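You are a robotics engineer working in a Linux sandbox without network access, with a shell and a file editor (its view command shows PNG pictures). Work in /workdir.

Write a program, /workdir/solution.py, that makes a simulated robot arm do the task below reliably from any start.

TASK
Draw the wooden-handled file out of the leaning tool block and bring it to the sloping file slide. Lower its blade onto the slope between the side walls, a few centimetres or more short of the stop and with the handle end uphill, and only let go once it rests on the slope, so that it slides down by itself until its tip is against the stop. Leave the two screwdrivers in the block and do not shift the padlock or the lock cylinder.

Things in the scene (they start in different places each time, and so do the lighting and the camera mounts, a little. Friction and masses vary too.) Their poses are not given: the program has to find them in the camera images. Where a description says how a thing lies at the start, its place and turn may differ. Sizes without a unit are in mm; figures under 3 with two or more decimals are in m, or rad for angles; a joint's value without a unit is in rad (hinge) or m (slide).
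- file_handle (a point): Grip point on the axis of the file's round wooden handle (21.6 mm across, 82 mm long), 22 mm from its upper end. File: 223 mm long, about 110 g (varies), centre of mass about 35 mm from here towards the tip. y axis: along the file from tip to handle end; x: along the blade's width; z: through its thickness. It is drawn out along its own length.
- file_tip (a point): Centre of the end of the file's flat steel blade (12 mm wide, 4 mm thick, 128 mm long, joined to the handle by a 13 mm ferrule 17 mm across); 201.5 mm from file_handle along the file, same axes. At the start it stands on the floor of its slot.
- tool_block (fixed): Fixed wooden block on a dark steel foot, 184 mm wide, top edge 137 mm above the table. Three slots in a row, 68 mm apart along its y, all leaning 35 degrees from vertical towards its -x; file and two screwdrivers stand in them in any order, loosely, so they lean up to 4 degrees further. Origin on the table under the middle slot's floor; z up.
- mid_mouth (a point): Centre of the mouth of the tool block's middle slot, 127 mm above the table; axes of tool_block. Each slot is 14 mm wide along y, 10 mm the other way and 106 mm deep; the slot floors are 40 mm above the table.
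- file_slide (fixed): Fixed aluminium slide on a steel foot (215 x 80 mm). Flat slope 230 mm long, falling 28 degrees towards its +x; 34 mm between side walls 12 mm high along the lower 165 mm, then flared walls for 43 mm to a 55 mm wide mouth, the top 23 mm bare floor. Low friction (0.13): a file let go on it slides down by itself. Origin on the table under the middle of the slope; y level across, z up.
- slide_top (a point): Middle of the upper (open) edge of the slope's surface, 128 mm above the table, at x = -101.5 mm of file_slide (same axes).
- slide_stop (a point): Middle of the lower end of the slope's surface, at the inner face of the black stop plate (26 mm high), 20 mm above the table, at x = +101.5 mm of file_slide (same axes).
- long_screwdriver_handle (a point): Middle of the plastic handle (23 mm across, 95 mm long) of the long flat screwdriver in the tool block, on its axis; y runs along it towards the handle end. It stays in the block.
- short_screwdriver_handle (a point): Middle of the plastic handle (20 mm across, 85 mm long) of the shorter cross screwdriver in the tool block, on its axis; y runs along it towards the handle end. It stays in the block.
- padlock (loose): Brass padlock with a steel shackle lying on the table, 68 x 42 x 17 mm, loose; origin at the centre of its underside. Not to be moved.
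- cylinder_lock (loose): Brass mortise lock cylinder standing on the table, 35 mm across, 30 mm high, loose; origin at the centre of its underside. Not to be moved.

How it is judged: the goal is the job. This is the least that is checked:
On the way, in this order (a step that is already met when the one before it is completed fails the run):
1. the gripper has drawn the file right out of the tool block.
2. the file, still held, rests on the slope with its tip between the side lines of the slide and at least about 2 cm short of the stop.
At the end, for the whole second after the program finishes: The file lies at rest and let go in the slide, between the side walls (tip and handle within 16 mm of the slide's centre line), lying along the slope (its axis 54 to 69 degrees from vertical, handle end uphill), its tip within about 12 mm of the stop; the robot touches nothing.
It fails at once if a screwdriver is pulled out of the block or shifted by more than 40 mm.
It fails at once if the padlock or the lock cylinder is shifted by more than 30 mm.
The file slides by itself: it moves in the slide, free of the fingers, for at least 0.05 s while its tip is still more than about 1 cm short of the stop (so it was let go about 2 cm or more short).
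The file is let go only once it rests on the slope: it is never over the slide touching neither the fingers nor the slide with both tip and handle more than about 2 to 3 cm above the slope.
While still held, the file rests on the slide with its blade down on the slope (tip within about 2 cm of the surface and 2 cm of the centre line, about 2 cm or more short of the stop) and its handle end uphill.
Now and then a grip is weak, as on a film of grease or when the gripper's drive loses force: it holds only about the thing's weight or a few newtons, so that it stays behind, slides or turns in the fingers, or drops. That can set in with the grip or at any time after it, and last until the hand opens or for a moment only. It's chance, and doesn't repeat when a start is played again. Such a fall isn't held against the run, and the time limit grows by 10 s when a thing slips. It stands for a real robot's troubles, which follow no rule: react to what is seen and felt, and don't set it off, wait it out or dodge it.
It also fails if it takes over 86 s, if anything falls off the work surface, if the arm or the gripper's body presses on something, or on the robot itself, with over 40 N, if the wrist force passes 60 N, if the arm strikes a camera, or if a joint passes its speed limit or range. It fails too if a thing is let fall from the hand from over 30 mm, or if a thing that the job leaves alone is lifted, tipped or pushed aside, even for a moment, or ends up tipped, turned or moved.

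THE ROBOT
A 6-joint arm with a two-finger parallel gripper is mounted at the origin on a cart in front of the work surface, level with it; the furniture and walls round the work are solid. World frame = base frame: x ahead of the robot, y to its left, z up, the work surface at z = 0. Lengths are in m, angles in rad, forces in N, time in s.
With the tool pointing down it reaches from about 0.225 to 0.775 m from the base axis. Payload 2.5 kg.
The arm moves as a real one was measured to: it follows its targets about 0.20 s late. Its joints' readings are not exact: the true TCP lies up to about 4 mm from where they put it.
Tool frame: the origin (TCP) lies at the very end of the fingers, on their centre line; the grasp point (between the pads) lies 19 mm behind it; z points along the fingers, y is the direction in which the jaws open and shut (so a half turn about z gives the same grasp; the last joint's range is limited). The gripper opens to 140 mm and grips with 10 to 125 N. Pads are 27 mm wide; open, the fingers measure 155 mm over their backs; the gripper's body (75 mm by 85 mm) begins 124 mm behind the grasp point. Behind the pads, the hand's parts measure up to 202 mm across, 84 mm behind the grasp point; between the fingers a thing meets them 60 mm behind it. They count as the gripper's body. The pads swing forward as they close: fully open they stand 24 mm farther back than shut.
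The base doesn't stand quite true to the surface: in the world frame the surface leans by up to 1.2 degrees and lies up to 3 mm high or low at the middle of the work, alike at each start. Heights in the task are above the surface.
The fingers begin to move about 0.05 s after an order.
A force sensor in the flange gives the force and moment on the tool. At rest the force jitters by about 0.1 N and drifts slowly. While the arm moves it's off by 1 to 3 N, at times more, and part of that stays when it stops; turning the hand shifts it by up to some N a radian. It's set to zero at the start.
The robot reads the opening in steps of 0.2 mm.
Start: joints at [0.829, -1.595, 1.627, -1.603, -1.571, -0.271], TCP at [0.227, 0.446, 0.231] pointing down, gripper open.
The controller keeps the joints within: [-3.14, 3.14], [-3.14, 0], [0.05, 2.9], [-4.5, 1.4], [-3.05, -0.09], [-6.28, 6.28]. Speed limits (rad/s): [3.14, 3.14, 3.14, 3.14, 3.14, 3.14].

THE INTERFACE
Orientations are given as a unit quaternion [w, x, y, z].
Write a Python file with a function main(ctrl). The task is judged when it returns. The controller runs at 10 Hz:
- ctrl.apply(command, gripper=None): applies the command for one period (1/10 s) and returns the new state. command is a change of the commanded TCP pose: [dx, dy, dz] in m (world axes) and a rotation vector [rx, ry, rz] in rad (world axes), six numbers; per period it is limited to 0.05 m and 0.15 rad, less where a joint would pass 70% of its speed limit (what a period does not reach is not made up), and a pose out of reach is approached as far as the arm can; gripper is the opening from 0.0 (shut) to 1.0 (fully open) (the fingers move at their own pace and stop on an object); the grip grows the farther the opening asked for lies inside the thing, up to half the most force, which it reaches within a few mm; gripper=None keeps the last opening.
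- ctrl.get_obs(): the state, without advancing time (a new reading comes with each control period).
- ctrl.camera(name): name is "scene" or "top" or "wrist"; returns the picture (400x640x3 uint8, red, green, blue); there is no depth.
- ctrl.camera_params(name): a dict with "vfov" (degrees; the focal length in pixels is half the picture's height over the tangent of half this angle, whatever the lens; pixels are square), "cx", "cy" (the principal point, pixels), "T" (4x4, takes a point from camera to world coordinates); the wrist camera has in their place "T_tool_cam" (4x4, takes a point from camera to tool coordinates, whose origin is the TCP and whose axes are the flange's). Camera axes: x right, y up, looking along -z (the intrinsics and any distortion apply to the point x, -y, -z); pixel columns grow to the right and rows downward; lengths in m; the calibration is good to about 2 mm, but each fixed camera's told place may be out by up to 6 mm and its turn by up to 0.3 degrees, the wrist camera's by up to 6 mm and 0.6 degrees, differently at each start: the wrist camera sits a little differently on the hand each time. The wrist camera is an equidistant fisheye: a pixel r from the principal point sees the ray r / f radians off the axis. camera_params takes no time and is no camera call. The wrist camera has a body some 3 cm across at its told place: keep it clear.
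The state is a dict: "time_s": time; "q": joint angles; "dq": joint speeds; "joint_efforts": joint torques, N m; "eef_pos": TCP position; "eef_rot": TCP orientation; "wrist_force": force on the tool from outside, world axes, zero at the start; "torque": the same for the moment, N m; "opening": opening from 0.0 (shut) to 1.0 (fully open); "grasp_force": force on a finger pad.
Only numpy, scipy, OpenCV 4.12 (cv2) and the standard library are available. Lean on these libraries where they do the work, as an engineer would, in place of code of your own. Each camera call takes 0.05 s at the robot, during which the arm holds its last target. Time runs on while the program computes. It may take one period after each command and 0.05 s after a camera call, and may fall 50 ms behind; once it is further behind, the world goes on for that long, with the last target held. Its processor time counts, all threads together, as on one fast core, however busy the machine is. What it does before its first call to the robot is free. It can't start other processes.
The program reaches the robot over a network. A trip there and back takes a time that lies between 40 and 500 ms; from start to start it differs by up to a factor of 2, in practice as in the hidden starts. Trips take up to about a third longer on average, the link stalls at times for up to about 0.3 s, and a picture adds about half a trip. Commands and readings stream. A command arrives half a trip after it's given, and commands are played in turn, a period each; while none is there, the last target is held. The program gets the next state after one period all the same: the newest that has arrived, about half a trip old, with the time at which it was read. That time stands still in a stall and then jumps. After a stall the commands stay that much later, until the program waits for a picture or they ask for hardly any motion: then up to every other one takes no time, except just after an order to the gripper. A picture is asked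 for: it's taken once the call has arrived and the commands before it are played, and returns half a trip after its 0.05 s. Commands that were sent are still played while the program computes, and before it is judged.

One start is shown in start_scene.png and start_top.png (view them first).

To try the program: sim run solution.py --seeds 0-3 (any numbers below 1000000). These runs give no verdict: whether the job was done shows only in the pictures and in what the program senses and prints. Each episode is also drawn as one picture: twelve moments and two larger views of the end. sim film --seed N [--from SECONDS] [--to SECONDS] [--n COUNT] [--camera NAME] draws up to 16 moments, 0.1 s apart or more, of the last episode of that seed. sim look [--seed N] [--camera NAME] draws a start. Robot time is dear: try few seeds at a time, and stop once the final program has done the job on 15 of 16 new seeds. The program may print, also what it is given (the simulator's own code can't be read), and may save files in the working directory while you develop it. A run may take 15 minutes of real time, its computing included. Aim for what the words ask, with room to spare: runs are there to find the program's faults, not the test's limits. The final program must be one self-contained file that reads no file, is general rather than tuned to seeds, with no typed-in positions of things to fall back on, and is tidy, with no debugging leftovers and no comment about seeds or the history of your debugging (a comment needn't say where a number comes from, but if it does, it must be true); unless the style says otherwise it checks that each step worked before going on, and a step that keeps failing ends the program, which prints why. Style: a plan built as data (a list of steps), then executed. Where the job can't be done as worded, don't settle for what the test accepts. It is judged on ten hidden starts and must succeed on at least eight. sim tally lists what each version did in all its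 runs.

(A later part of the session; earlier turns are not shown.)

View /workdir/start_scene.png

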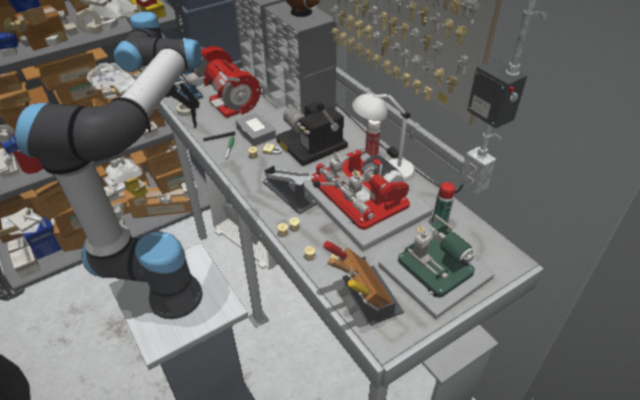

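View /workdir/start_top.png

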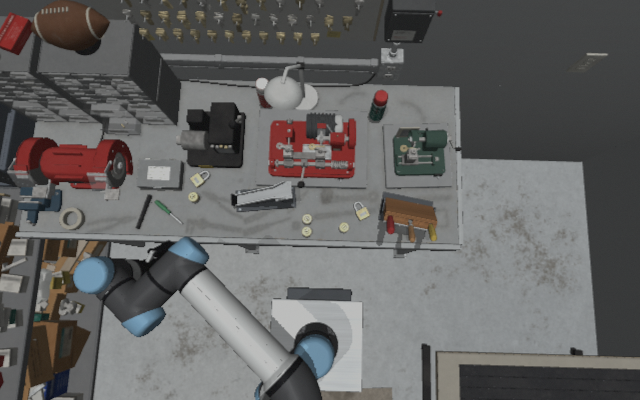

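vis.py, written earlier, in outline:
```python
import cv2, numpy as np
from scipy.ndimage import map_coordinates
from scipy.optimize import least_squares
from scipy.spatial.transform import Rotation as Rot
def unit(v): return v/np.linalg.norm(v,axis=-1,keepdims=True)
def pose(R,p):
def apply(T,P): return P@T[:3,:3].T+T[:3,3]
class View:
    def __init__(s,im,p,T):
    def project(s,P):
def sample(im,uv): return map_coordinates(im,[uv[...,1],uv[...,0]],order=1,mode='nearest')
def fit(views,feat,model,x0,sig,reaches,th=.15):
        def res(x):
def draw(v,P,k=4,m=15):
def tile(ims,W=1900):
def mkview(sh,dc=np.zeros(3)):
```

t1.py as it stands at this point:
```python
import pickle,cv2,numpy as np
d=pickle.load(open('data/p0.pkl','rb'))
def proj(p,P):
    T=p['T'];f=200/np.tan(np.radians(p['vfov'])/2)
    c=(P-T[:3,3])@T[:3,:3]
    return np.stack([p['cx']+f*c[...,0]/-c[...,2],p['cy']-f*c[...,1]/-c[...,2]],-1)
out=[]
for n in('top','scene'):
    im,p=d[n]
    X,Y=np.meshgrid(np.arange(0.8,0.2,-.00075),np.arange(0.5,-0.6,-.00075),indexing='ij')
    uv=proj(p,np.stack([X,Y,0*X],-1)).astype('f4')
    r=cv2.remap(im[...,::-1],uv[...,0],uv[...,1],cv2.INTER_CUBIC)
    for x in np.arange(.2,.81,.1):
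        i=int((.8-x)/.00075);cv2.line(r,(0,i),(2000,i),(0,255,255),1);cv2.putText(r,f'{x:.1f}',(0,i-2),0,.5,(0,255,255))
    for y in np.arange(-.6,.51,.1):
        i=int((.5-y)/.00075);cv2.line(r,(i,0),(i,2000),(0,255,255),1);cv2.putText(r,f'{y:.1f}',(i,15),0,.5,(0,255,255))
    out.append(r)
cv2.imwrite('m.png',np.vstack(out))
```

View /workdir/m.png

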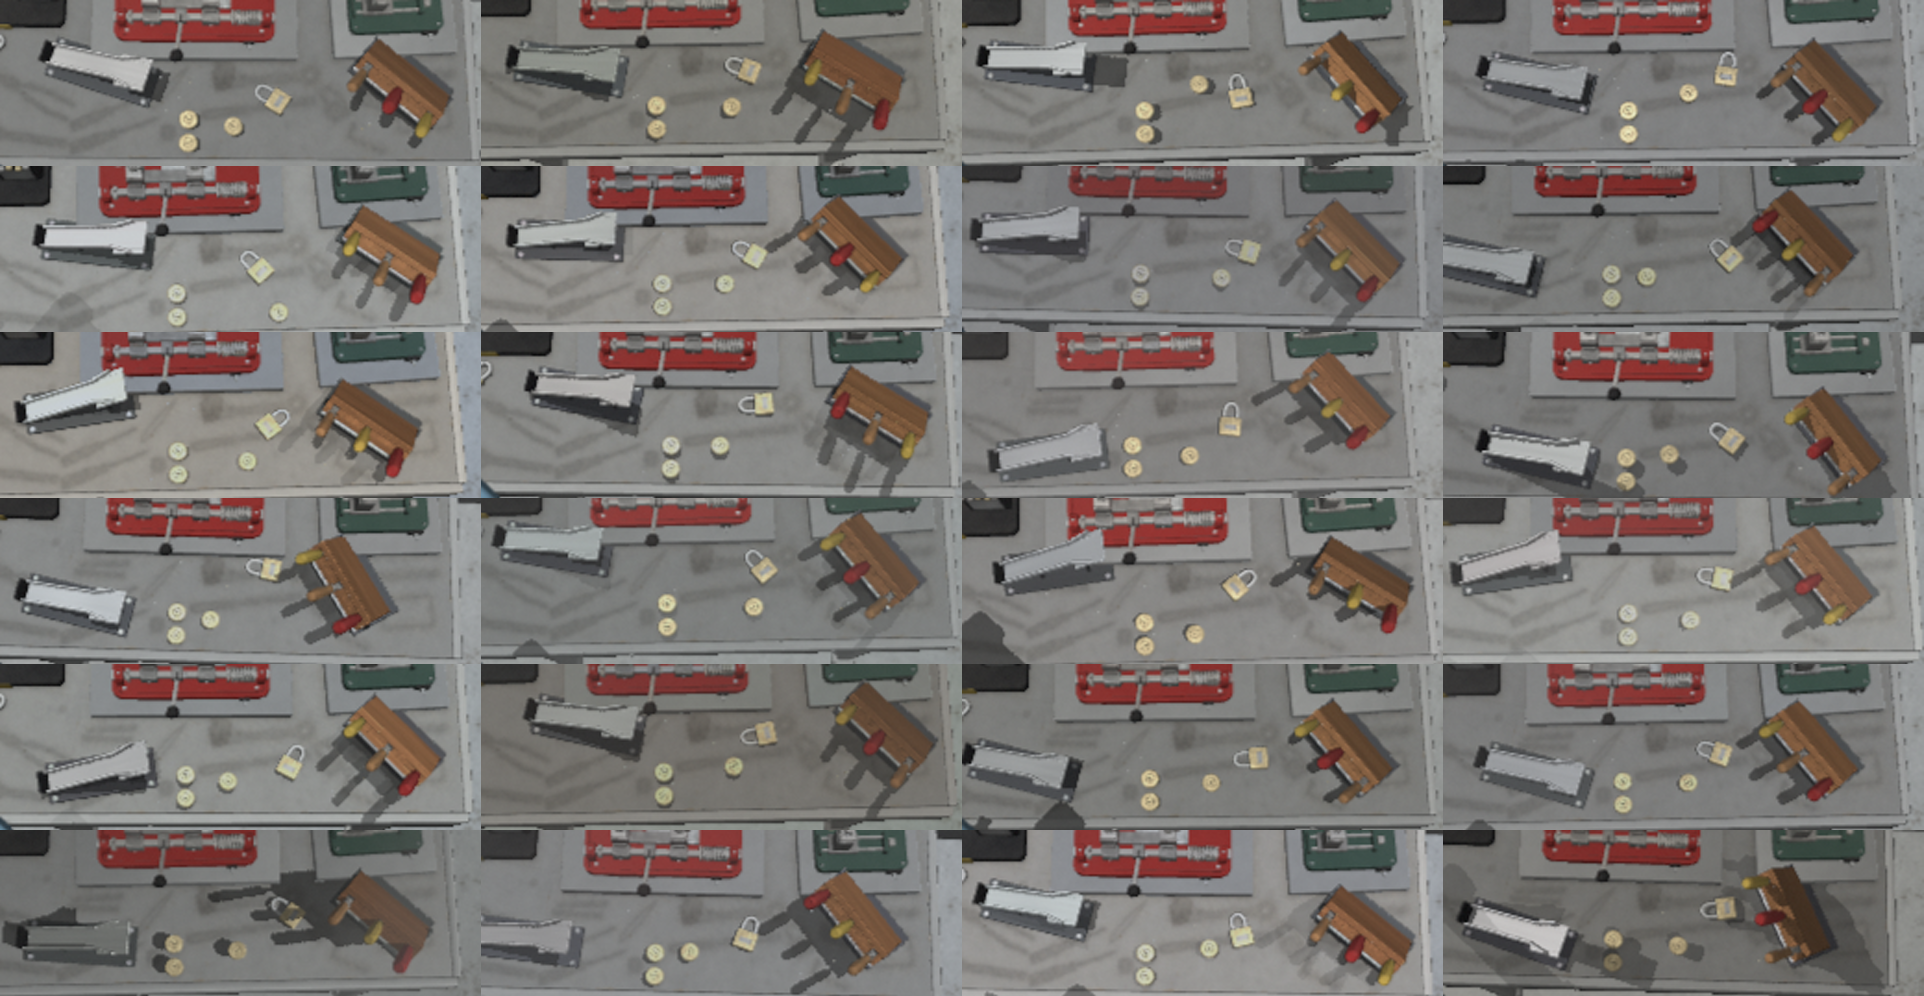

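```bash
cd /workdir; cat > solution.py <<'E'
"""Draw the file out of the tool block, lay it on the slide and let it run to the stop.

The top camera gives the rough places of the block and the slide. Everything finer comes
from fitting the things' outlines to wrist pictures, and contacts are found by force.
The job itself is the list PLAN at the end of the file.
"""
import itertools
from dataclasses import dataclass
from typing import Callable, NamedTuple

import cv2
import numpy as np
from scipy.ndimage import map_coordinates
from scipy.optimize import least_squares
from scipy.spatial.transform import Rotation

X, Y, Z = np.eye(3)
DEG = np.pi / 180

# Robot (m, s).
PERIOD = 0.1
REACH = (0.225, 0.775)
STROKE = 0.140
PAD_HALF_WIDTH = 0.0135
FINGER_THICKNESS = 0.0075

# File. Stations are distances from the tip along the axis.
GRIP_STATION = 0.2015
HANDLE_RADIUS = 0.0108
BLADE_HALF_THICKNESS = 0.002
HANDLE_STATIONS = np.array([141, 150, 160, 170, 180, 190, 200, 210, 217, 223]) / 1000
HANDLE_RADII = np.array([8.2, 8.7, 8.4, 8.5, 9.1, 9.8, 10.2, 10.0, 9.3, 7.2]) / 1000

# Tool block. The wood is a box in the slot frame: origin on the middle slot's floor, z up the slot.
SLOT_LEAN = 35 * DEG
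FILE_LEAN = 38.2 * DEG
SLOT_OFFSETS = (-0.068, 0.0, 0.068)
SLOT_FLOOR = 0.040
SLOT_DEPTH = 0.106
WOOD_BOX = np.array([[-0.0175, -0.087, -0.015], [0.0175, 0.087, SLOT_DEPTH]])

# Slide. Slope frame: origin at the stop, x down the slope, z square to it.
SLOPE = 28 * DEG
SLOPE_LENGTH = 0.230
STOP = np.array([0.1015, 0.0, 0.020])

# Choices.
OPEN_WIDTH = 0.046                  # passes between the screwdrivers
GRIP_DEPTH = 0.013                  # the handle's axis crosses the pads this far behind the TCP
FIRM_GRIP = 25.0                    # N on a pad
BUMP_FORCE = 15.0                   # N
CARRY_HEIGHT = 0.44                 # even a dangling file passes over the screwdrivers
HOVER_HEIGHT = 0.35                 # even a dangling file passes over the slide
RUN_OUT = 0.042                     # the tip is set down this far short of the stop
TOUCH_LEAN = 90 * DEG - SLOPE - 7 * DEG
MAX_TILT = 58 * DEG
MAX_FAILURES = 3


class StepFailed(Exception):
    """A step's check did not pass."""


class FileLost(StepFailed):
    """The file is not in the hand, nor where it was expected."""


def require(condition, reason, error=StepFailed):
    if not condition:
        raise error(reason)


# ---------------------------------------------------------------- geometry

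def unit(v):
    return v / np.linalg.norm(v, axis=-1, keepdims=True)


class Pose(NamedTuple):
    """A rigid transform."""
    rot: Rotation
    pos: np.ndarray

    @staticmethod
    def from_matrix(matrix):
        return Pose(Rotation.from_matrix(matrix[:3, :3]), np.array(matrix[:3, 3]))

    @staticmethod
    def standing(place):
        """The frame of a thing that stands on the table at (x, y, z, yaw)."""
        return Pose(Rotation.from_rotvec(place[3] * Z), np.array(place[:3]))

    def turn(self, vectors):
        return vectors @ self.rot.as_matrix().T

    def __call__(self, points):
        return self.turn(points) + self.pos

    def __matmul__(self, other):
        return Pose(self.rot * other.rot, self(other.pos))

    def inv(self):
        return Pose(self.rot.inv(), -self.rot.inv().apply(self.pos))

    def shifted(self, offset):
        return Pose(self.rot, self.pos + offset)


class File(NamedTuple):
    """Where the file is: its tip, and the direction from there to the handle."""
    tip: np.ndarray
    axis: np.ndarray

    @staticmethod
    def leaning(point, heading, lean, station=0.0):
        """The file with `station` at `point`, its tip towards `heading`, `lean` from upright."""
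        axis = np.array([-np.sin(lean) * np.cos(heading), -np.sin(lean) * np.sin(heading), np.cos(lean)])
        return File(np.asarray(point) - station * axis, axis)

    @property
    def heading(self):
        return np.arctan2(-self.axis[1], -self.axis[0])

    @property
    def lean(self):
        return np.arccos(self.axis[2])

    def at(self, station):
        return self.tip + np.multiply.outer(station, self.axis)

    def moved(self, pose):
        return File(pose(self.tip), pose.turn(self.axis))


def hand(heading, tilt=0.0):
    """Fingers down, camera side towards `heading`, fingertips tilted that way by `tilt`."""
    return Rotation.from_euler("ZYX", [heading, -tilt, np.pi])


def slot_frame(block):
    return Pose.standing(block) @ Pose(Rotation.from_rotvec(-SLOT_LEAN * Y), SLOT_FLOOR * Z)


def slope_frame(slide):
    return Pose.standing(slide) @ Pose(Rotation.from_rotvec(SLOPE * Y), STOP)


def file_in_slot(block, offset):
    """The file as gravity leans it: the tip against the slot's upper wall."""
    return File.leaning(slot_frame(block)(np.array([0.003, offset, 0.0])), block[3], FILE_LEAN)


def file_in_hand(hold):
    """The file in the tool frame, from its grip point's (x, y, z) and its angle to the fingers."""
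    axis = -np.array([np.sin(hold[3]), 0.0, np.cos(hold[3])])
    return File(hold[:3] - GRIP_STATION * axis, axis)


def within_reach(points):
    radius = np.hypot(points[..., 0], points[..., 1])
    return (radius > REACH[0]) & (radius < REACH[1])


# ---------------------------------------------------------------- outlines
# An outline is (points, normals): points on edges, with normals towards the darker or woodless side.

def outline(edges):
    """Sample edges given as (start, end, normal, count)."""
    return (np.vstack([np.linspace(a, b, count) for a, b, _, count in edges]),
            np.vstack([np.tile(normal, (count, 1)) for _, _, normal, count in edges]))


def finger_outline(width):
    """The fingertips in the tool frame, for an opening at which they have hardly swung back."""
    inner, outer, front, end = width / 2, width / 2 + FINGER_THICKNESS, PAD_HALF_WIDTH, -0.001
    edges = []
    for s in (1, -1):
        edges += [((front, s * (inner + 0.0015), end), (front, s * (outer - 0.0015), end), -Z, 5),
                  ((front, s * outer, end - 0.001), (front, s * outer, end - 0.003), -s * Y, 3),
                  ((front - 0.002, s * inner, end), (0.002 - front, s * inner, end), s * Y, 8)]
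    return outline(edges)


def slide_outline():
    """The bright slope, the black stop plate and the dark foot, in the slide's frame."""
    slope = [((0, -0.013, 0), (0, 0.013, 0), X, 8),
             ((-SLOPE_LENGTH, -0.026, 0), (-SLOPE_LENGTH, 0.026, 0), -X, 10),
             ((0.006, -0.016, 0.026), (0.006, 0.016, 0.026), -X, 8)]
    foot = []
    for s in (1, -1):
        slope += [((-0.005, s * 0.021, 0.012), (-0.155, s * 0.021, 0.012), s * Y, 16),
                  ((-0.212, s * 0.0305, 0), (-0.227, s * 0.0305, 0), s * Y, 5),
                  ((-0.164, s * 0.024, 0), (-0.164, s * 0.028, 0), X, 2),
                  ((0.001, s * 0.021, 0.025), (0.002, s * 0.021, 0.018), -s * Y, 3)]
        foot += [((0.10, s * 0.040, 0.005), (0.03, s * 0.040, 0.005), -s * Y, 6),
                 ((0.1075, s * 0.028, 0.005), (0.1075, s * 0.037, 0.005), -X, 3)]
    frame = slope_frame(np.zeros(4))
    (points, normals), (foot_points, foot_normals) = outline(slope), outline(foot)
    return np.vstack([frame(points), foot_points]), np.vstack([frame.turn(normals), foot_normals])


SLIDE_POINTS, SLIDE_NORMALS = slide_outline()


def slide_model(slide, _view):
    frame = Pose.standing(slide)
    return frame(SLIDE_POINTS), frame.turn(SLIDE_NORMALS)


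def block_model(block, view):
    """The corners-trimmed edges of the block's wood that can lie on its silhouette from above."""
    frame = slot_frame(block)
    (near, _, low), (far, side, top) = WOOD_BOX
    edges = [((far, -0.07, low), (far, 0.07, low), -Z, 14), ((near, -0.08, top), (near, 0.08, top), -X, 18)]
    for s in (1, -1):
        edges += [((far, s * side, low + 0.01), (far, s * side, top - 0.01), s * Y, 8),
                  ((far - 0.004, s * side, top), (near + 0.004, s * side, top), s * Y, 5)]
    points, normals = outline(edges)
    return frame(points), frame.turn(normals)


def handle_outline(file, view):
    """The silhouette of the wooden handle."""
    sight = unit(view.pose.pos - file.at(GRIP_STATION))
    across = unit(np.cross(file.axis, sight))
    front = np.cross(across, file.axis)
    along = np.cross(sight, across)
    centres, radii = file.at(HANDLE_STATIONS), HANDLE_RADII[:, None]
    arc = np.linspace(-1, 1, 7)[:, None]
    sides = [centres[1:-1] + s * radii[1:-1] * across for s in (1, -1)]
    neck = centres[0] + radii[0] * (np.sin(arc) * across + np.cos(arc) * front)
    butt = centres[-1] + radii[-1] * (np.sin(arc) * across - np.sign(sight @ file.axis) * np.cos(arc) * front)
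    normals = [np.tile(s * across, (len(sides[0]), 1)) for s in (1, -1)]
    normals += [0.7 * np.sin(arc) * across + s * np.cos(arc) * along for s in (-1, 1)]
    return np.vstack(sides + [neck, butt]), np.vstack(normals)


# ---------------------------------------------------------------- vision

class View:
    """A picture with its camera's pose, and the layers in which edges are sought."""

    def __init__(self, picture, params, pose):
        self.pose = pose
        self.fisheye = "T_tool_cam" in params
        self.focal = picture.shape[0] / 2 / np.tan(params["vfov"] * DEG / 2)
        self.centre = np.array([params["cx"], params["cy"]])
        coarse = picture[::4, ::4].reshape(-1, 3).astype(np.float32) + 1
        lit = coarse[coarse.min(axis=1) > 40]
        cast = np.median(lit / lit.mean(axis=1, keepdims=True), axis=0)
        hsv = cv2.cvtColor(cv2.transform(picture, np.diag(1 / cast)), cv2.COLOR_RGB2HSV)
        self.layers = {
            "light": np.log(picture.mean(axis=2, dtype=np.float32) + 25),
            "wood": cv2.inRange(hsv, (7, 85, 22), (18, 255, 255)).astype(np.float32) / 255,
            "vivid": cv2.inRange(hsv, (0, 85, 30), (180, 255, 255)).astype(np.float32) / 255,
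        }

    def project(self, points):
        local = (points - self.pose.pos) @ self.pose.rot.as_matrix() * [1, -1, -1]
        radius = np.hypot(local[..., 0], local[..., 1]) + 1e-12
        scale = np.arctan2(radius, local[..., 2]) / radius if self.fisheye else 1 / local[..., 2]
        return self.centre + self.focal * local[..., :2] * scale[..., None]

    def at_height(self, pixels, height):
        """Where the rays through `pixels` meet a level plane."""
        flat = (pixels - self.centre) / self.focal
        radius = np.linalg.norm(flat, axis=-1, keepdims=True) + 1e-12
        depth = radius / np.tan(radius) if self.fisheye else np.ones_like(radius)
        rays = self.pose.turn(np.concatenate([flat, depth], axis=-1) * [1, -1, -1])
        return self.pose.pos + rays * (height - self.pose.pos[2]) / rays[..., 2:]

    def read(self, layer, pixels):
        return map_coordinates(self.layers[layer], [pixels[..., 1], pixels[..., 0]], order=1, mode="nearest")

    def cover(self, layer, points):
        """The layer's mean value over some points in space."""
        return self.read(layer, self.project(points)).mean()

    def edges(self, points, normals):
        pixels = self.project(points)
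        return pixels, unit(self.project(points + 1e-4 * normals) - pixels)

    def contrast(self, layer, points, normals, gap=1.5):
        """How well outlines (stacked along leading axes) lie on edges of the layer, up to 1."""
        pixels, out = self.edges(points, normals)
        step = self.read(layer, pixels - gap * out) - self.read(layer, pixels + gap * out)
        return np.tanh(step / 0.3).mean(axis=-1)

    def snap(self, layer, points, normals, reach):
        """The strongest edge within `reach` pixels of each point: pixels, normals, and which were found."""
        pixels, out = self.edges(points, normals)
        offsets = np.arange(-reach - 1, reach + 1.25, 0.5)
        profile = self.read(layer, pixels[:, None] + offsets[:, None] * out[:, None])
        drop, offsets = profile[:, :-4] - profile[:, 4:], offsets[2:-2]
        best = (drop * (1 - 0.4 * (offsets / reach) ** 2)).argmax(axis=1)
        strength = drop[np.arange(len(drop)), best]
        weights = np.maximum(drop - strength[:, None] / 2, 0) * (abs(offsets - offsets[best, None]) <= 1.5) + 1e-9
        return pixels + out * (weights @ offsets / weights.sum(axis=1))[:, None], out, strength > 0.12

    def blobs(self, layer, min_area, max_area):
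        """The pixels of each connected patch of a mask layer, largest first."""
        _, labels, stats, _ = cv2.connectedComponentsWithStats(self.layers[layer].astype(np.uint8))
        areas = stats[:, cv2.CC_STAT_AREA]
        return [np.argwhere(labels == i)[:, ::-1] for i in np.argsort(-areas) if i and min_area < areas[i] < max_area]


def fit(views, layer, model, guess, spread, reaches):
    """Fit model(parameters, view) -> outline to the views' edges, held loosely to `guess`.

    Returns the parameters and the share of the outline that lies on an edge.
    """
    guess, spread = np.array(guess, float), np.array(spread, float)
    best = guess
    for reach in reaches:
        matches = [view.snap(layer, *model(best, view), reach) for view in views]

        def misfit(params):
            gaps = [((view.project(model(params, view)[0]) - pixels) * out).sum(axis=1)[found]
                    for view, (pixels, out, found) in zip(views, matches)]
            return np.concatenate(gaps + [(params - guess) / spread])

        best = least_squares(misfit, best, x_scale=spread, loss="cauchy", f_scale=max(0.7, reach / 4), max_nfev=8).x
    return best, (abs(misfit(best)[:-len(best)]) < 1.2).sum() / sum(len(found) for *_, found in matches)


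def best_slides(view, places, count, gap):
    """The `count` places (x, y, z, yaw) at which the slide's outline shows best, with their scores."""
    turns = Rotation.from_rotvec(places[:, 3:] * Z).as_matrix().transpose(0, 2, 1)
    scores = view.contrast("light", SLIDE_POINTS @ turns + places[:, None, :3], SLIDE_NORMALS @ turns, gap)
    order = np.argsort(-scores)[:count]
    return places[order], scores[order]


def places_around(place, shift, turn, steps):
    shifts = np.linspace(-shift, shift, steps)
    return place + np.array(list(itertools.product(shifts, shifts, [0], np.linspace(-turn, turn, 5))))


def spot_slide(view):
    """Find the slide from afar: try each small black patch as its stop plate, at every yaw."""
    dark = cv2.morphologyEx(view.layers["light"], cv2.MORPH_BLACKHAT, np.ones((13, 13)))
    dark = cv2.GaussianBlur(dark, (0, 0), 2)
    peaks = np.argwhere((dark == cv2.dilate(dark, np.ones((7, 7)))) & (dark > 0.1))
    spots = view.at_height(peaks[np.argsort(-dark[tuple(peaks.T)]), ::-1], 0.035)
    spots = spots[within_reach(spots)][:40]
    require(len(spots), "nothing like the slide's stop in the top picture")
    places = np.array([[x - 0.11 * np.cos(yaw), y - 0.11 * np.sin(yaw), 0, yaw]
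                       for x, y, _ in spots for yaw in np.arange(-np.pi, np.pi, 5 * DEG)])
    leaders, _ = best_slides(view, places, 5, gap=2.0)
    places = np.vstack([places_around(place, 0.009, 4 * DEG, 7) for place in leaders])
    (slide,), (score,) = best_slides(view, places, 1, gap=1.2)
    require(score > 0.25, "the slide is not to be seen in the top picture")
    return slide


def spot_block(view):
    """Find the block from afar: the biggest wooden patch in reach, with handles on one side."""
    patches = [view.at_height(blob, 0.10) for blob in view.blobs("wood", 300, 4000)]
    patches = [patch for patch in patches if within_reach(patch.mean(axis=0))]
    require(patches, "the tool block is not to be seen in the top picture")
    centre = patches[0].mean(axis=0)
    length = np.linalg.eigh(np.cov(patches[0][:, :2].T))[1][:, 1]
    options = []
    for yaw in np.arctan2(length[1], length[0]) + np.array([90, -90]) * DEG:
        guess = [centre[0] + 0.02 * np.cos(yaw), centre[1] + 0.02 * np.sin(yaw), 0, yaw]
        block, _ = fit([view], "wood", block_model, guess, [0.02, 0.02, 0.001, 0.2], (8, 4, 2))
        handles = np.vstack([file_in_slot(block, offset).at(HANDLE_STATIONS[:6]) for offset in SLOT_OFFSETS])
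        options.append((view.cover("vivid", handles), block))
    cover, block = max(options, key=lambda option: option[0])
    require(cover > 0.5, "no tools stand in the wooden block")
    return block


def fit_file(views, guess, station, spread, reaches=(10, 5, 3, 2)):
    """Refine a file's pose; `spread` is for (x, y, z) of `station`, the heading and the lean."""
    def file(params):
        return File.leaning(params[:3], params[3], params[4], station)

    params, quality = fit(views, "wood", lambda params, view: handle_outline(file(params), view),
                          [*guess.at(station), guess.heading, guess.lean], spread, reaches)
    return file(params), quality


def fit_hold(view, tool, hold):
    """How the file sits in the fingers: near `hold` if that fits, or else however it has slid or turned."""
    def model(params, _view):
        return handle_outline(file_in_hand(params).moved(tool), view)

    best, quality = fit([view], "wood", model, hold, [0.002, 0.001, 0.002, 1.5 * DEG], (4, 2))
    if quality > 0.8:
        return best, quality
    guesses = [np.array([along * np.sin(angle), 0, along * np.cos(angle) - depth, angle])
               for angle in np.arange(-10, 91, 5) * DEG
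               for along in np.arange(-0.04, 0.031, 0.005) for depth in (0.005, 0.013, 0.021)]
    scores = view.contrast("wood", *map(np.array, zip(*(model(guess, view) for guess in guesses))), gap=4)
    fits = [fit([view], "wood", model, guesses[i], [0.005, 0.001, 0.005, 6 * DEG], (6, 3, 2))
            for i in np.argsort(-scores)[:4]]
    return max(fits + [(best, quality)], key=lambda result: result[1])


# ---------------------------------------------------------------- motion

class Arm:
    """Smooth, optionally guarded moves of the TCP, and pictures taken at rest."""

    def __init__(self, ctrl):
        self.ctrl = ctrl
        self.state = ctrl.get_obs()
        self.target = self.pose
        self.mount = Pose.from_matrix(ctrl.camera_params("wrist")["T_tool_cam"])
        self.holding = False

    @property
    def pose(self):
        return Pose(Rotation.from_quat(self.state["eef_rot"], scalar_first=True), np.array(self.state["eef_pos"]))

    @property
    def width(self):
        return self.state["opening"] * STROKE

    def send(self, target, width=None):
        change = np.r_[target.pos - self.target.pos, (target.rot * self.target.rot.inv()).as_rotvec()]
        self.state = self.ctrl.apply(change, None if width is None else width / STROKE)
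        self.target = target
        if self.holding and self.width < HANDLE_RADIUS:
            self.holding = False
            raise FileLost("the file has left the fingers")

    def wait(self, seconds, until=lambda: False):
        """Hold the target until the condition is met or the time is up; returns whether it was met."""
        for _ in range(round(seconds / PERIOD)):
            self.send(self.target)
            if until():
                return True
        return False

    def at_rest(self):
        return (np.linalg.norm(self.pose.pos - self.target.pos) < 0.0006
                and (self.pose.rot * self.target.rot.inv()).magnitude() < 0.003
                and np.abs(self.state["dq"]).max() < 0.01)

    def move(self, goal, speed=0.35, spin=1.0, pivot=np.zeros(3), guard=None, settle=True):
        """Move so that the tool-frame point `pivot` goes straight, at the given top speeds.

        If `guard()` comes true, the arm goes back to where that was sensed and True is returned.
        """
        start = self.target
        turn = (goal.rot * start.rot.inv()).as_rotvec()
        first, last = start(pivot), goal(pivot)
        duration = max(np.linalg.norm(last - first) / speed, np.linalg.norm(turn) / spin)
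        ramp = int(np.clip(20 * speed, 1, 8))
        pace = np.convolve(np.ones(int(duration / PERIOD) + 1), np.ones(ramp))
        for share in np.cumsum(pace) / pace.sum():
            rot = Rotation.from_rotvec(share * turn) * start.rot
            self.send(Pose(rot, first + share * (last - first) - rot.apply(pivot)))
            if guard and guard():
                break
        else:
            if settle:
                self.wait(2.0, lambda: self.at_rest() or (guard and guard()))
            if not (guard and guard()):
                return False
        self.move(self.pose, speed=0.1)
        return True

    def force_guard(self, force, moment=np.inf):
        """A test that the wrist's load has changed by this much from now on."""
        zero = self.state
        return lambda: (np.linalg.norm(self.state["wrist_force"] - zero["wrist_force"]) > force
                        or np.linalg.norm(self.state["torque"] - zero["torque"]) > moment)

    def open(self, width=OPEN_WIDTH):
        self.holding = False
        self.send(self.target, width)
        require(self.wait(3.0, lambda: abs(self.width - width) < 0.001), "the fingers do not open")

    def close(self):
        self.send(self.target, 0.0)
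        self.wait(2.0, lambda: self.state["grasp_force"] > FIRM_GRIP or self.width < HANDLE_RADIUS)
        self.wait(0.3)

    def look(self, name="wrist"):
        picture, params = self.ctrl.camera(name), self.ctrl.camera_params(name)
        self.send(self.target)
        return View(picture, params, self.pose @ self.mount if name == "wrist" else Pose.from_matrix(params["T"]))


# ---------------------------------------------------------------- steps

@dataclass
class Job:
    """The robot and what it has found out so far."""
    arm: Arm
    block: np.ndarray = None        # (x, y, z, yaw)
    slide: np.ndarray = None        # (x, y, z, yaw)
    file: File = None               # in the world, while it is not held
    hold: np.ndarray = None         # see file_in_hand
    grasp: Pose = None              # the tool's pose for taking the file


def travel(arm, goal, height):
    """Go to `goal` without passing below `height` on the way."""
    for pose in (arm.target, goal):
        if pose.pos[2] < height - 0.005:
            arm.move(pose.shifted((height - pose.pos[2]) * Z), settle=False)
    arm.move(goal)


def look_at_hold(job):
    """Measure the file's seat in the fingers; returns how far its tip has moved there."""
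    view = job.arm.look()
    hold, quality = fit_hold(view, job.arm.pose, job.hold)
    require(quality > 0.5, "the handle cannot be made out between the fingers")
    moved = np.linalg.norm(file_in_hand(hold).tip - file_in_hand(job.hold).tip)
    job.hold = hold
    return moved


def survey(job):
    job.arm.send(job.arm.target, OPEN_WIDTH)
    view = job.arm.look("top")
    job.block, job.slide = spot_block(view), spot_slide(view)


def calibrate_camera(job):
    """Shift the wrist camera's told place until the fingertips appear where they are."""
    arm = job.arm
    arm.open()
    view, tool = arm.look(), arm.pose
    points, normals = finger_outline(arm.width)
    shift, quality = fit([view], "light", lambda shift, _: (tool(points - shift), tool.turn(normals)),
                         np.zeros(3), [0.005, 0.005, 0.003], (14, 6, 2))
    require(quality > 0.7 and np.linalg.norm(shift) < 0.014, "the fingertips are not clear in the wrist picture")
    arm.mount = arm.mount.shifted(shift)


def measure_slide(job):
    frame, views = Pose.standing(job.slide), []
    for spot, tilt in (([-0.04, 0, 0.25], 0), ([-0.14, 0, 0.22], 18 * DEG)):
        job.arm.move(Pose(hand(job.slide[3], tilt), frame(np.array(spot))))
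        views.append(job.arm.look())
    (guess,), _ = best_slides(views[0], places_around(job.slide, 0.018, 4 * DEG, 13), 1, gap=2.5)
    slide, quality = fit(views, "light", slide_model, guess, [0.005, 0.005, 0.004, 2 * DEG], (5, 3, 2))
    require(quality > 0.5 and abs(slide[2]) < 0.015, "the slide's outline does not fit the wrist pictures")
    job.slide = slide


def measure_file(job):
    """Find the file's slot from above the block, then its exact pose from just above the handle."""
    arm = job.arm
    travel(arm, Pose(hand(job.block[3]), Pose.standing(job.block)(np.array([-0.11, 0, 0.30]))), 0.30)
    overview = arm.look()
    block, quality = fit([overview], "wood", block_model, job.block, [0.01, 0.01, 0.003, 4 * DEG], (20, 8, 4, 2))
    require(quality > 0.5, "the block's outline does not fit the wrist picture")
    job.block = block
    files = [file_in_slot(block, offset) for offset in SLOT_OFFSETS]
    covers = [overview.cover("wood", file.at(HANDLE_STATIONS[2:-2])) for file in files]
    require(max(covers) > 0.6, "no wooden handle stands in the block", FileLost)
    file = files[np.argmax(covers)]
    arm.move(Pose(hand(block[3]), file.at(GRIP_STATION) + 0.045 * Z))
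    file, quality = fit_file([overview, arm.look()], file, 0.0, [0.001, 0.001, 0.001, 1 * DEG, 1 * DEG])
    require(quality > 0.6, "the handle's outline does not fit the wrist pictures")
    job.file = file
    job.grasp = Pose(hand(file.heading), file.at(GRIP_STATION) - GRIP_DEPTH * Z)


def grip_file(job):
    arm = job.arm
    above = job.grasp.shifted(job.grasp.turn(-0.055 * Z))
    arm.move(above)
    if arm.move(job.grasp, speed=0.06, guard=arm.force_guard(6.0)):
        arm.move(above)
        raise StepFailed("the fingers met something on the way to the handle")
    arm.close()
    if abs(arm.width - 2 * HANDLE_RADIUS) > 0.005 or arm.state["grasp_force"] < FIRM_GRIP:
        reason = f"no firm grip on the handle ({arm.width * 1000:.0f} mm, {arm.state['grasp_force']:.0f} N)"
        arm.open()
        arm.move(above)
        raise StepFailed(reason)
    arm.holding = True
    held = job.file.moved(arm.pose.inv())
    job.hold = np.r_[held.at(GRIP_STATION), np.arctan2(-held.axis[0], -held.axis[2])]
    look_at_hold(job)


def draw_file(job):
    """Pull along the file, checking the grip while the slot would still take the file back."""
    arm = job.arm
    way = File.leaning(np.zeros(3), job.file.heading, (SLOT_LEAN + FILE_LEAN) / 2).axis
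    guard = arm.force_guard(2 * BUMP_FORCE)
    jammed = arm.move(job.grasp.shifted(0.075 * way), speed=0.07, guard=guard)
    if jammed or look_at_hold(job) > 0.008 or arm.state["grasp_force"] < FIRM_GRIP:
        tip = arm.pose(file_in_hand(job.hold).tip)
        drawn = max((tip - job.file.tip) @ way - 0.004, 0)
        arm.move(arm.target.shifted(-drawn * way), speed=0.05, guard=arm.force_guard(6.0))
        arm.open()
        raise StepFailed("the file jams in its slot" if jammed else "the grip on the file is weak")
    jammed = arm.move(job.grasp.shifted((SLOT_DEPTH + 0.025) * way), speed=0.08, guard=guard, settle=False)
    require(not jammed, "the file jams in its slot")


def carry_file(job):
    arm = job.arm
    over_slide = Pose.standing(job.slide)(np.array([-0.06, 0, HOVER_HEIGHT]))
    arm.move(arm.target.shifted((CARRY_HEIGHT - arm.target.pos[2]) * Z), speed=0.2, settle=False)
    arm.move(Pose(hand(job.slide[3]), over_slide), speed=0.25, spin=0.8)
    look_at_hold(job)


def landing_pose(job, tilt, clearance):
    """The tool's pose that has the tip `clearance` above its landing spot."""
    spot = slope_frame(job.slide)(np.array([-RUN_OUT, 0, BLADE_HALF_THICKNESS + clearance]))
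    rot = hand(job.slide[3], tilt)
    return Pose(rot, spot - rot.apply(file_in_hand(job.hold).tip))


def aim_file(job):
    arm = job.arm
    tilt = min(TOUCH_LEAN - job.hold[3], MAX_TILT)
    arm.move(landing_pose(job, tilt, 0.02), speed=0.15, spin=0.5)
    moved = look_at_hold(job)
    print(moved, job.hold)
    arm.move(landing_pose(job, tilt, 0.01), speed=0.05)
    t = arm.move(landing_pose(job, tilt, -0.008), speed=0.005, guard=arm.force_guard(3, 0.25))
    slope = slope_frame(job.slide)
    print("touch", t, arm.state["time_s"], file_in_hand(job.hold).moved(slope.inv() @ arm.pose))
    print(look_at_hold(job), job.hold)
    zero = arm.state
    for i in range(14):
        tilt += 0.4 * DEG
        tip = file_in_hand(job.hold).tip
        rot = hand(job.slide[3], tilt)
        arm.move(Pose(rot, arm.target(tip) - rot.apply(tip)), speed=0.02)
        arm.wait(0.3)
        f = slope.inv().turn(arm.state["wrist_force"] - zero["wrist_force"])
        print(i, file_in_hand(job.hold).moved(slope.inv() @ arm.pose).at(np.array([0.141, 0.188]))[:, 2], f, slope.inv().turn(arm.state["torque"] - zero["torque"]), arm.pose.pos - arm.target.pos)
        if f[2] > 12:
            break
    look_at_hold(job)
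    arm.open()
    arm.move(arm.target.shifted(0.06 * Z))
    arm.look()


class Step(NamedTuple):
    name: str
    action: Callable
    fallback: str


PLAN = [
    Step("survey", survey, "survey"),
    Step("calibrate camera", calibrate_camera, "calibrate camera"),
    Step("measure slide", measure_slide, "measure slide"),
    Step("measure file", measure_file, "measure file"),
    Step("grip file", grip_file, "measure file"),
    Step("draw file", draw_file, "measure file"),
    Step("carry file", carry_file, "carry file"),
    Step("aim file", aim_file, "carry file"),
]


def main(ctrl):
    job = Job(Arm(ctrl))
    for step in PLAN:
        step.action(job)
        print(step.name, job.arm.state["time_s"])
E
cat > t5.py <<'E'
import solution as S,cv2,numpy as np,pickle,time
from vis import tile
np.set_printoptions(precision=3,suppress=True,linewidth=200)
p=pickle.load(open('data/p0.pkl','rb'))['top'][1];out=[]
for i in range(24):
    im=cv2.imread(f'tops/{i}.png')[...,::-1].copy();t=time.process_time();v=S.View(im,p,S.Pose.from_matrix(p['T']))
    b=S.spot_block(v);s=S.spot_slide(v);print(i,b,s,S.best_slides(v,s[None],1,1.2)[1],round(time.process_time()-t,2))
    o=im[...,::-1].copy();o[v.layers['wood']>0]//=2
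    o=cv2.resize(o[150:260,200:470],None,fx=1.75,fy=1.75,interpolation=cv2.INTER_CUBIC)
    for P in(S.block_model(b,v)[0],S.slide_model(s,v)[0]):
        for u in (v.project(P)-[200,150]+.5)*1.75: o[int(u[1]),int(u[0])]=(0,255,0)
    out.append(o)
cv2.imwrite('m.png',tile(out))
E
OMP_NUM_THREADS=1 OPENBLAS_NUM_THREADS=1 python3 t5.py
```

View /workdir/m.png

```text
0 [ 0.522 -0.37  -0.    -0.71 ] [0.53  0.213 0.    1.274] [0.765] 0.16
1 [ 0.544 -0.312 -0.    -0.555] [0.536 0.238 0.    1.414] [0.723] 0.12
2 [ 0.527 -0.36  -0.    -0.875] [0.544 0.26  0.    1.466] [0.723] 0.13
3 [ 0.511 -0.346 -0.    -0.845] [0.508 0.224 0.    1.326] [0.771] 0.14
4 [ 0.527 -0.349 -0.    -0.605] [0.519 0.221 0.    1.466] [0.782] 0.13
5 [ 0.533 -0.325 -0.    -0.814] [0.529 0.24  0.    1.553] [0.703] 0.13
6 [ 0.525 -0.353 -0.    -0.812] [0.539 0.272 0.    1.553] [0.667] 0.14
7 [ 0.543 -0.303 -0.    -0.825] [0.474 0.327 0.    1.344] [0.783] 0.13
8 [ 0.511 -0.309 -0.    -0.621] [0.53  0.258 0.    1.745] [0.716] 0.13
9 [ 0.54  -0.362 -0.    -0.571] [0.55  0.206 0.    1.414] [0.647] 0.13
10 [ 0.555 -0.339 -0.    -0.845] [0.428 0.232 0.    1.693] [0.747] 0.14
11 [ 0.477 -0.357 -0.    -0.95 ] [0.429 0.221 0.    1.361] [0.82] 0.13
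12 [ 0.511 -0.277 -0.    -1.083] [0.461 0.257 0.    1.326] [0.819] 0.13
13 [ 0.557 -0.358 -0.    -0.903] [0.571 0.268 0.    1.414] [0.709] 0.13
14 [ 0.53  -0.363 -0.    -0.594] [0.537 0.227 0.    1.745] [0.662] 0.13
15 [ 0.533 -0.34  -0.    -0.912] [0.537 0.274 0.    1.728] [0.631] 0.13
16 [ 0.53  -0.359 -0.    -0.816] [0.456 0.213 0.    1.745] [0.667] 0.13
17 [ 0.558 -0.38  -0.    -0.779] [0.554 0.207 0.    1.344] [0.657] 0.13
18 [ 0.518 -0.343 -0.    -0.901] [0.46  0.29  0.    1.309] [0.715] 0.14
19 [ 0.518 -0.313 -0.    -0.908] [0.454 0.227 0.    1.309] [0.725] 0.14
20 [ 0.511 -0.334 -0.    -0.765] [0.448 0.248 0.    1.518] [0.679] 0.13
21 [ 0.509 -0.326 -0.    -0.931] [0.455 0.319 0.    1.466] [0.67] 0.14
22 [ 0.489 -0.37  -0.    -0.711] [0.515 0.266 0.    1.326] [0.754] 0.14
23 [ 0.51  -0.279 -0.    -1.159] [0.466 0.26  0.    1.239] [0.87] 0.14
```

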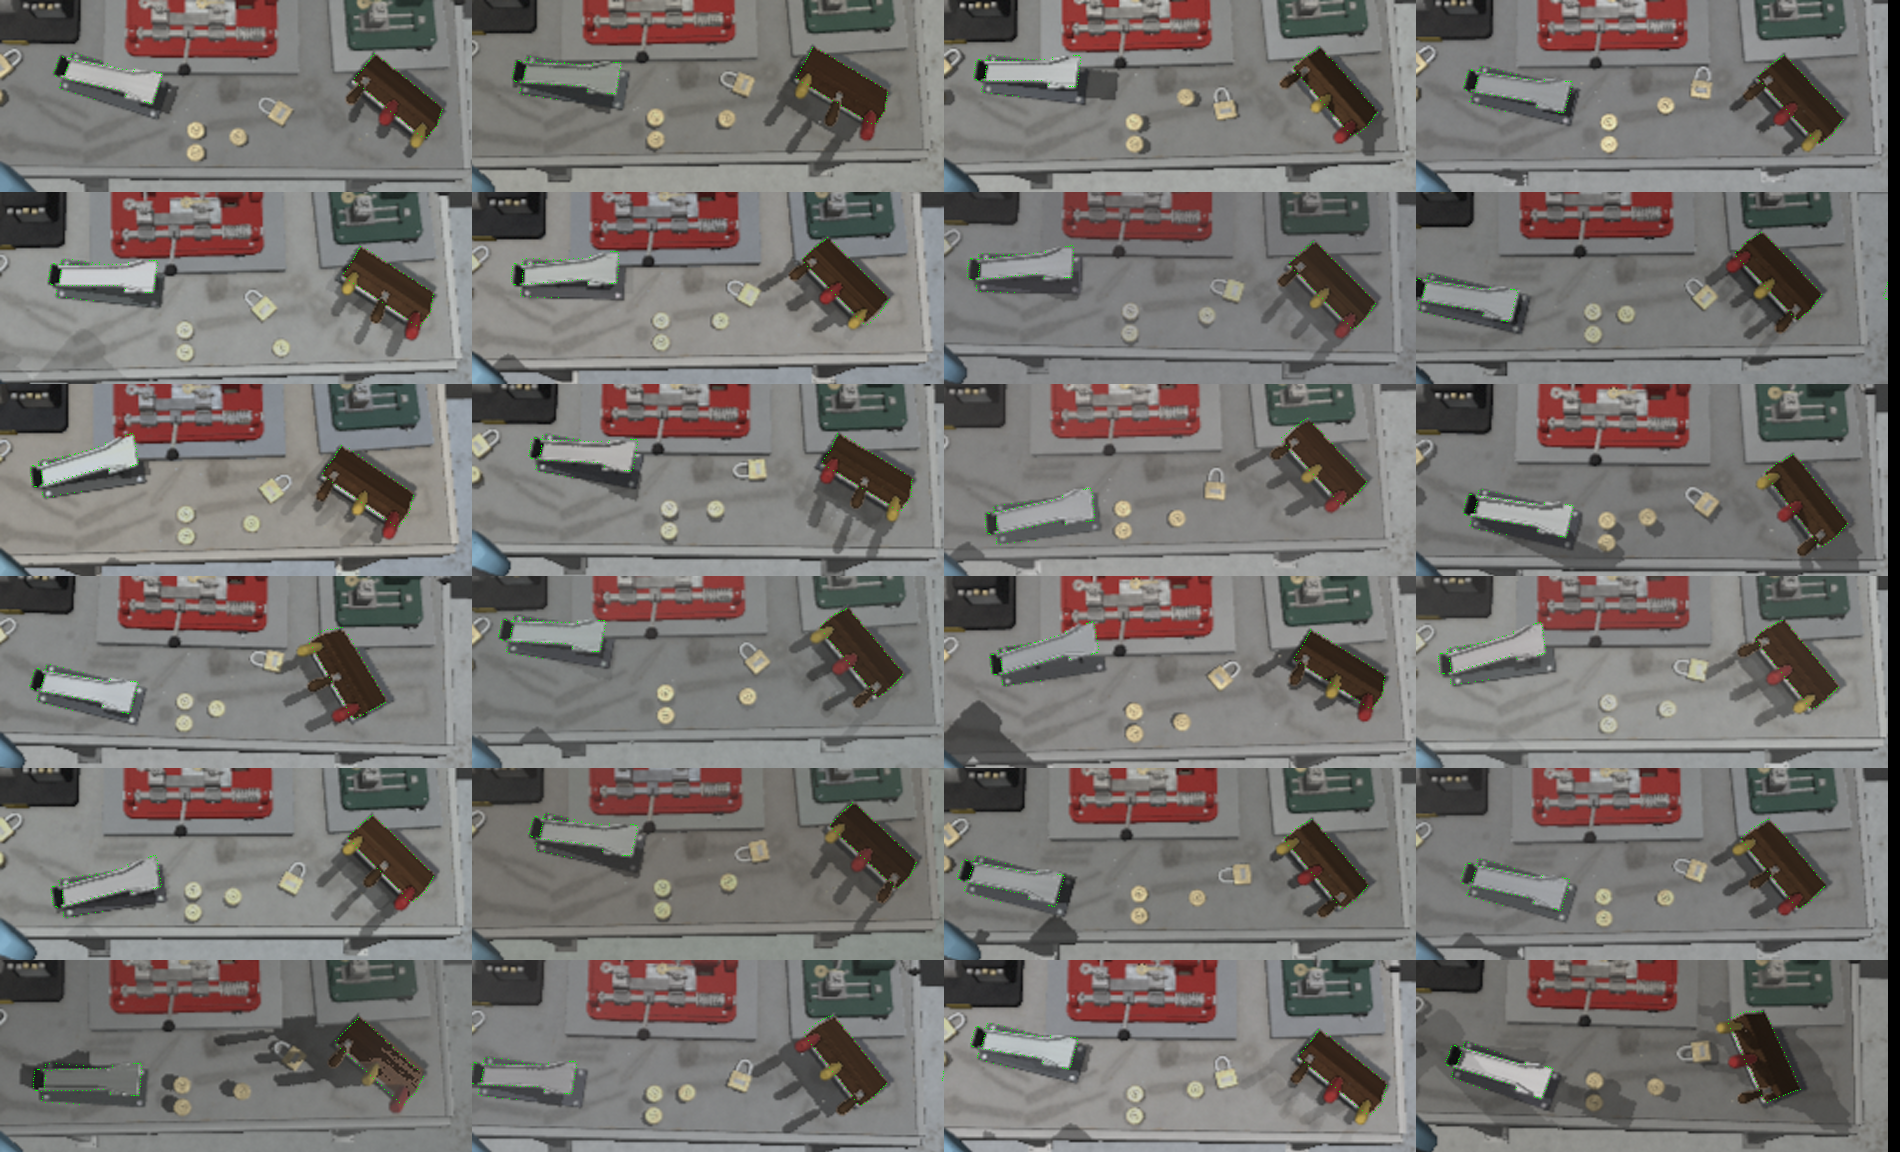

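```bash
cd /workdir; python3 - <<'E'
s=open('solution.py').read()
s=s.replace("""        coarse = picture[::4, ::4].reshape(-1, 3).astype(np.float32) + 1
        lit = coarse[coarse.min(axis=1) > 40]
""","""        haze = max(np.percentile(picture[::4, ::4].max(axis=2), 0.5) - 12, 0)
        picture = cv2.subtract(picture, (haze,) * 3 + (0,))
        coarse = picture[::4, ::4].reshape(-1, 3).astype(np.float32)
        lit = coarse[coarse.min(axis=1) > 30]
""").replace("(7, 85, 22)","(7, 80, 22)")
open('solution.py','w').write(s)
E
OMP_NUM_THREADS=1 python3 t5.py | sed -n '7p;21p'
cat > wrap.py <<'E'

import os, pickle, time, traceback
_REC=dict(fits=[],log=[],looks=[]);_fit=fit;_main=main;_vi=View.__init__;_send=Arm.send
np.set_printoptions(precision=4,suppress=True,linewidth=200)
def _init(self,picture,params,pose):
    _vi(self,picture,params,pose);self.k=len(_REC['looks']);_REC['looks'].append((picture,params,pose.rot.as_quat(),pose.pos,_REC['log'][-1][0]))
View.__init__=_init
def fit(views,layer,model,guess,spread,reaches):
    x,q=_fit(views,layer,model,guess,spread,reaches)
    _REC['fits'].append([(v.k,v.project(model(x,v)[0]),q) for v in views])
    print('   fit',[v.k for v in views],layer,x,'q %.2f'%q,'d',x-np.array(guess))
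    return x,q
def send(self,target,width=None):
    _send(self,target,width);_REC['log'].append((self.state,target.pos))
Arm.send=send
def main(ctrl):
    try:_main(ctrl)
    except Exception: print(traceback.format_exc())
    k=len(os.listdir('data'));print('saved',k)
    pickle.dump(_REC,open(f'data/r{k}_{int(time.time()*1000)%1000}.pkl','wb'))
E
cat > show.py <<'E'
import sys,glob,pickle,cv2,numpy as np
from vis import tile
out=[]
for a in sys.argv[1:]:
  for fn in glob.glob(f'data/r{a}_*.pkl'):
    R=pickle.load(open(fn,'rb'));last={}
    for f in R['fits']:
        for k,uv,q in f:
            if (k,len(uv)) not in last or q>=last[k,len(uv)][1]: last[k,len(uv)]=(uv,q)
    for k,l in enumerate(R['looks']):
        if k<2:continue
        im=cv2.resize(l[0][20:300,235:405,::-1],None,fx=2.2,fy=2.2,interpolation=cv2.INTER_CUBIC)
        for (kk,_),(uv,q) in last.items():
            if kk==k:
                for u in (uv-[235,20]+.5)*2.2-.5: cv2.circle(im,tuple(np.round(u).astype(int).tolist()),1,(0,255,0),-1)
        cv2.putText(im,f'{a}:{k} t={l[4]["time_s"]:.1f}',(3,15),0,.5,(0,255,255));out.append(im)
cv2.imwrite('m.png',tile(out))
E
cat solution.py wrap.py > dev.py; sim run dev.py --seeds 0
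```

```text
6 [ 0.525 -0.353 -0.    -0.813] [0.539 0.272 0.    1.553] [0.709] 0.13
20 [ 0.516 -0.337 -0.    -0.731] [0.448 0.248 0.    1.518] [0.732] 0.14
seed 0: ran (46.98 s, 0.07 s of it while the program computed)
  peaks (forces smoothed over 0.04 s; joint_speed as a share of its limit): {'wrist_N': 11.66, 'joint_speed': 0.25}
  printed:
       fit [0] wood [ 0.4595 -0.319  -0.0001  2.4568] q 0.48 d [-0.0199  0.0135 -0.0001 -0.111 ]
       fit [0] wood [ 0.5223 -0.3705 -0.0001 -0.7013] q 0.83 d [ 0.0092 -0.0163 -0.0001 -0.1276]
    survey 0.525
       fit [1] light [ 0.0052 -0.0009  0.0025] q 0.94 d [ 0.0052 -0.0009  0.0025]
    calibrate camera 1.425
       fit [2, 3] light [ 0.5272  0.2165 -0.0065  1.2703] q 0.95 d [-0.0001  0.0002 -0.0065 -0.0038]
    measure slide 6.9167
       fit [4] wood [ 0.5223 -0.368  -0.002  -0.6967] q 0.93 d [-0.      0.0025 -0.0019  0.0046]
       fit [4, 5] wood [ 0.5637 -0.3134  0.0393 -0.6955  0.6305] q 1.00 d [-0.004   0.004  -0.0005  0.0013 -0.0362]
    measure file 14.025
       fit [6] wood [-0.      0.0002 -0.0113  0.6213] q 1.00 d [-0.      0.0005  0.0015 -0.0089]
    grip file 17.9917
       fit [7] wood [-0.0001  0.0001 -0.0112  0.6226] q 1.00 d [-0.0001 -0.0001  0.0001  0.0013]
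    draw file 21.1833
       fit [8] wood [-0.0002  0.0002 -0.011   0.6262] q 1.00 d [-0.0001  0.0001  0.0002  0.0036]
    carry file 26.725
       fit [9] wood [-0.0003  0.0003 -0.0105  0.6261] q 1.00 d [-0.0001  0.0001  0.0005 -0.0002]
    0.0005272346564595673 [-0.0003  0.0003 -0.0105  0.6261]
    touch False 34.6917 File(tip=array([-0.042 ,  0.0001, -0.0055]), axis=array([-0.9925, -0.0002,  0.1222]))
       fit [10] wood [-0.0006  0.0002 -0.0103  0.6274] q 1.00 d [-0.0002 -0.      0.0002  0.0013]
    8.688254983211376e-05 [-0.0006  0.0002 -0.0103  0.6274]
    0 [0.01   0.0153] [-0.1419  0.0495  0.6467] [ 0.0252 -0.2017  0.037 ] [-0.0001  0.0001 -0.    ]
    1 [0.0094 0.0144] [-0.6714  0.2308  4.0069] [ 0.1177 -1.0566  0.1352] [0.0002 0.0003 0.0003]
    2 [0.009  0.0136] [-1.1349  0.59    7.7183] [ 0.2087 -2.0084  0.2413] [0.0004 0.0005 0.0007]
    3 [0.0086 0.0129] [-1.7598  1.2005 12.4838] [ 0.3126 -3.1935  0.3653] [0.0007 0.0008 0.0011]
       fit [11] wood [-0.0004  0.0002 -0.0103  0.6443] q 1.00 d [ 0.0001 -0.     -0.      0.0169]
    aim file 45.4167
    saved 2
seed 0 drawn, picture: /workdir/pics/film_3_0.png
1 run
```

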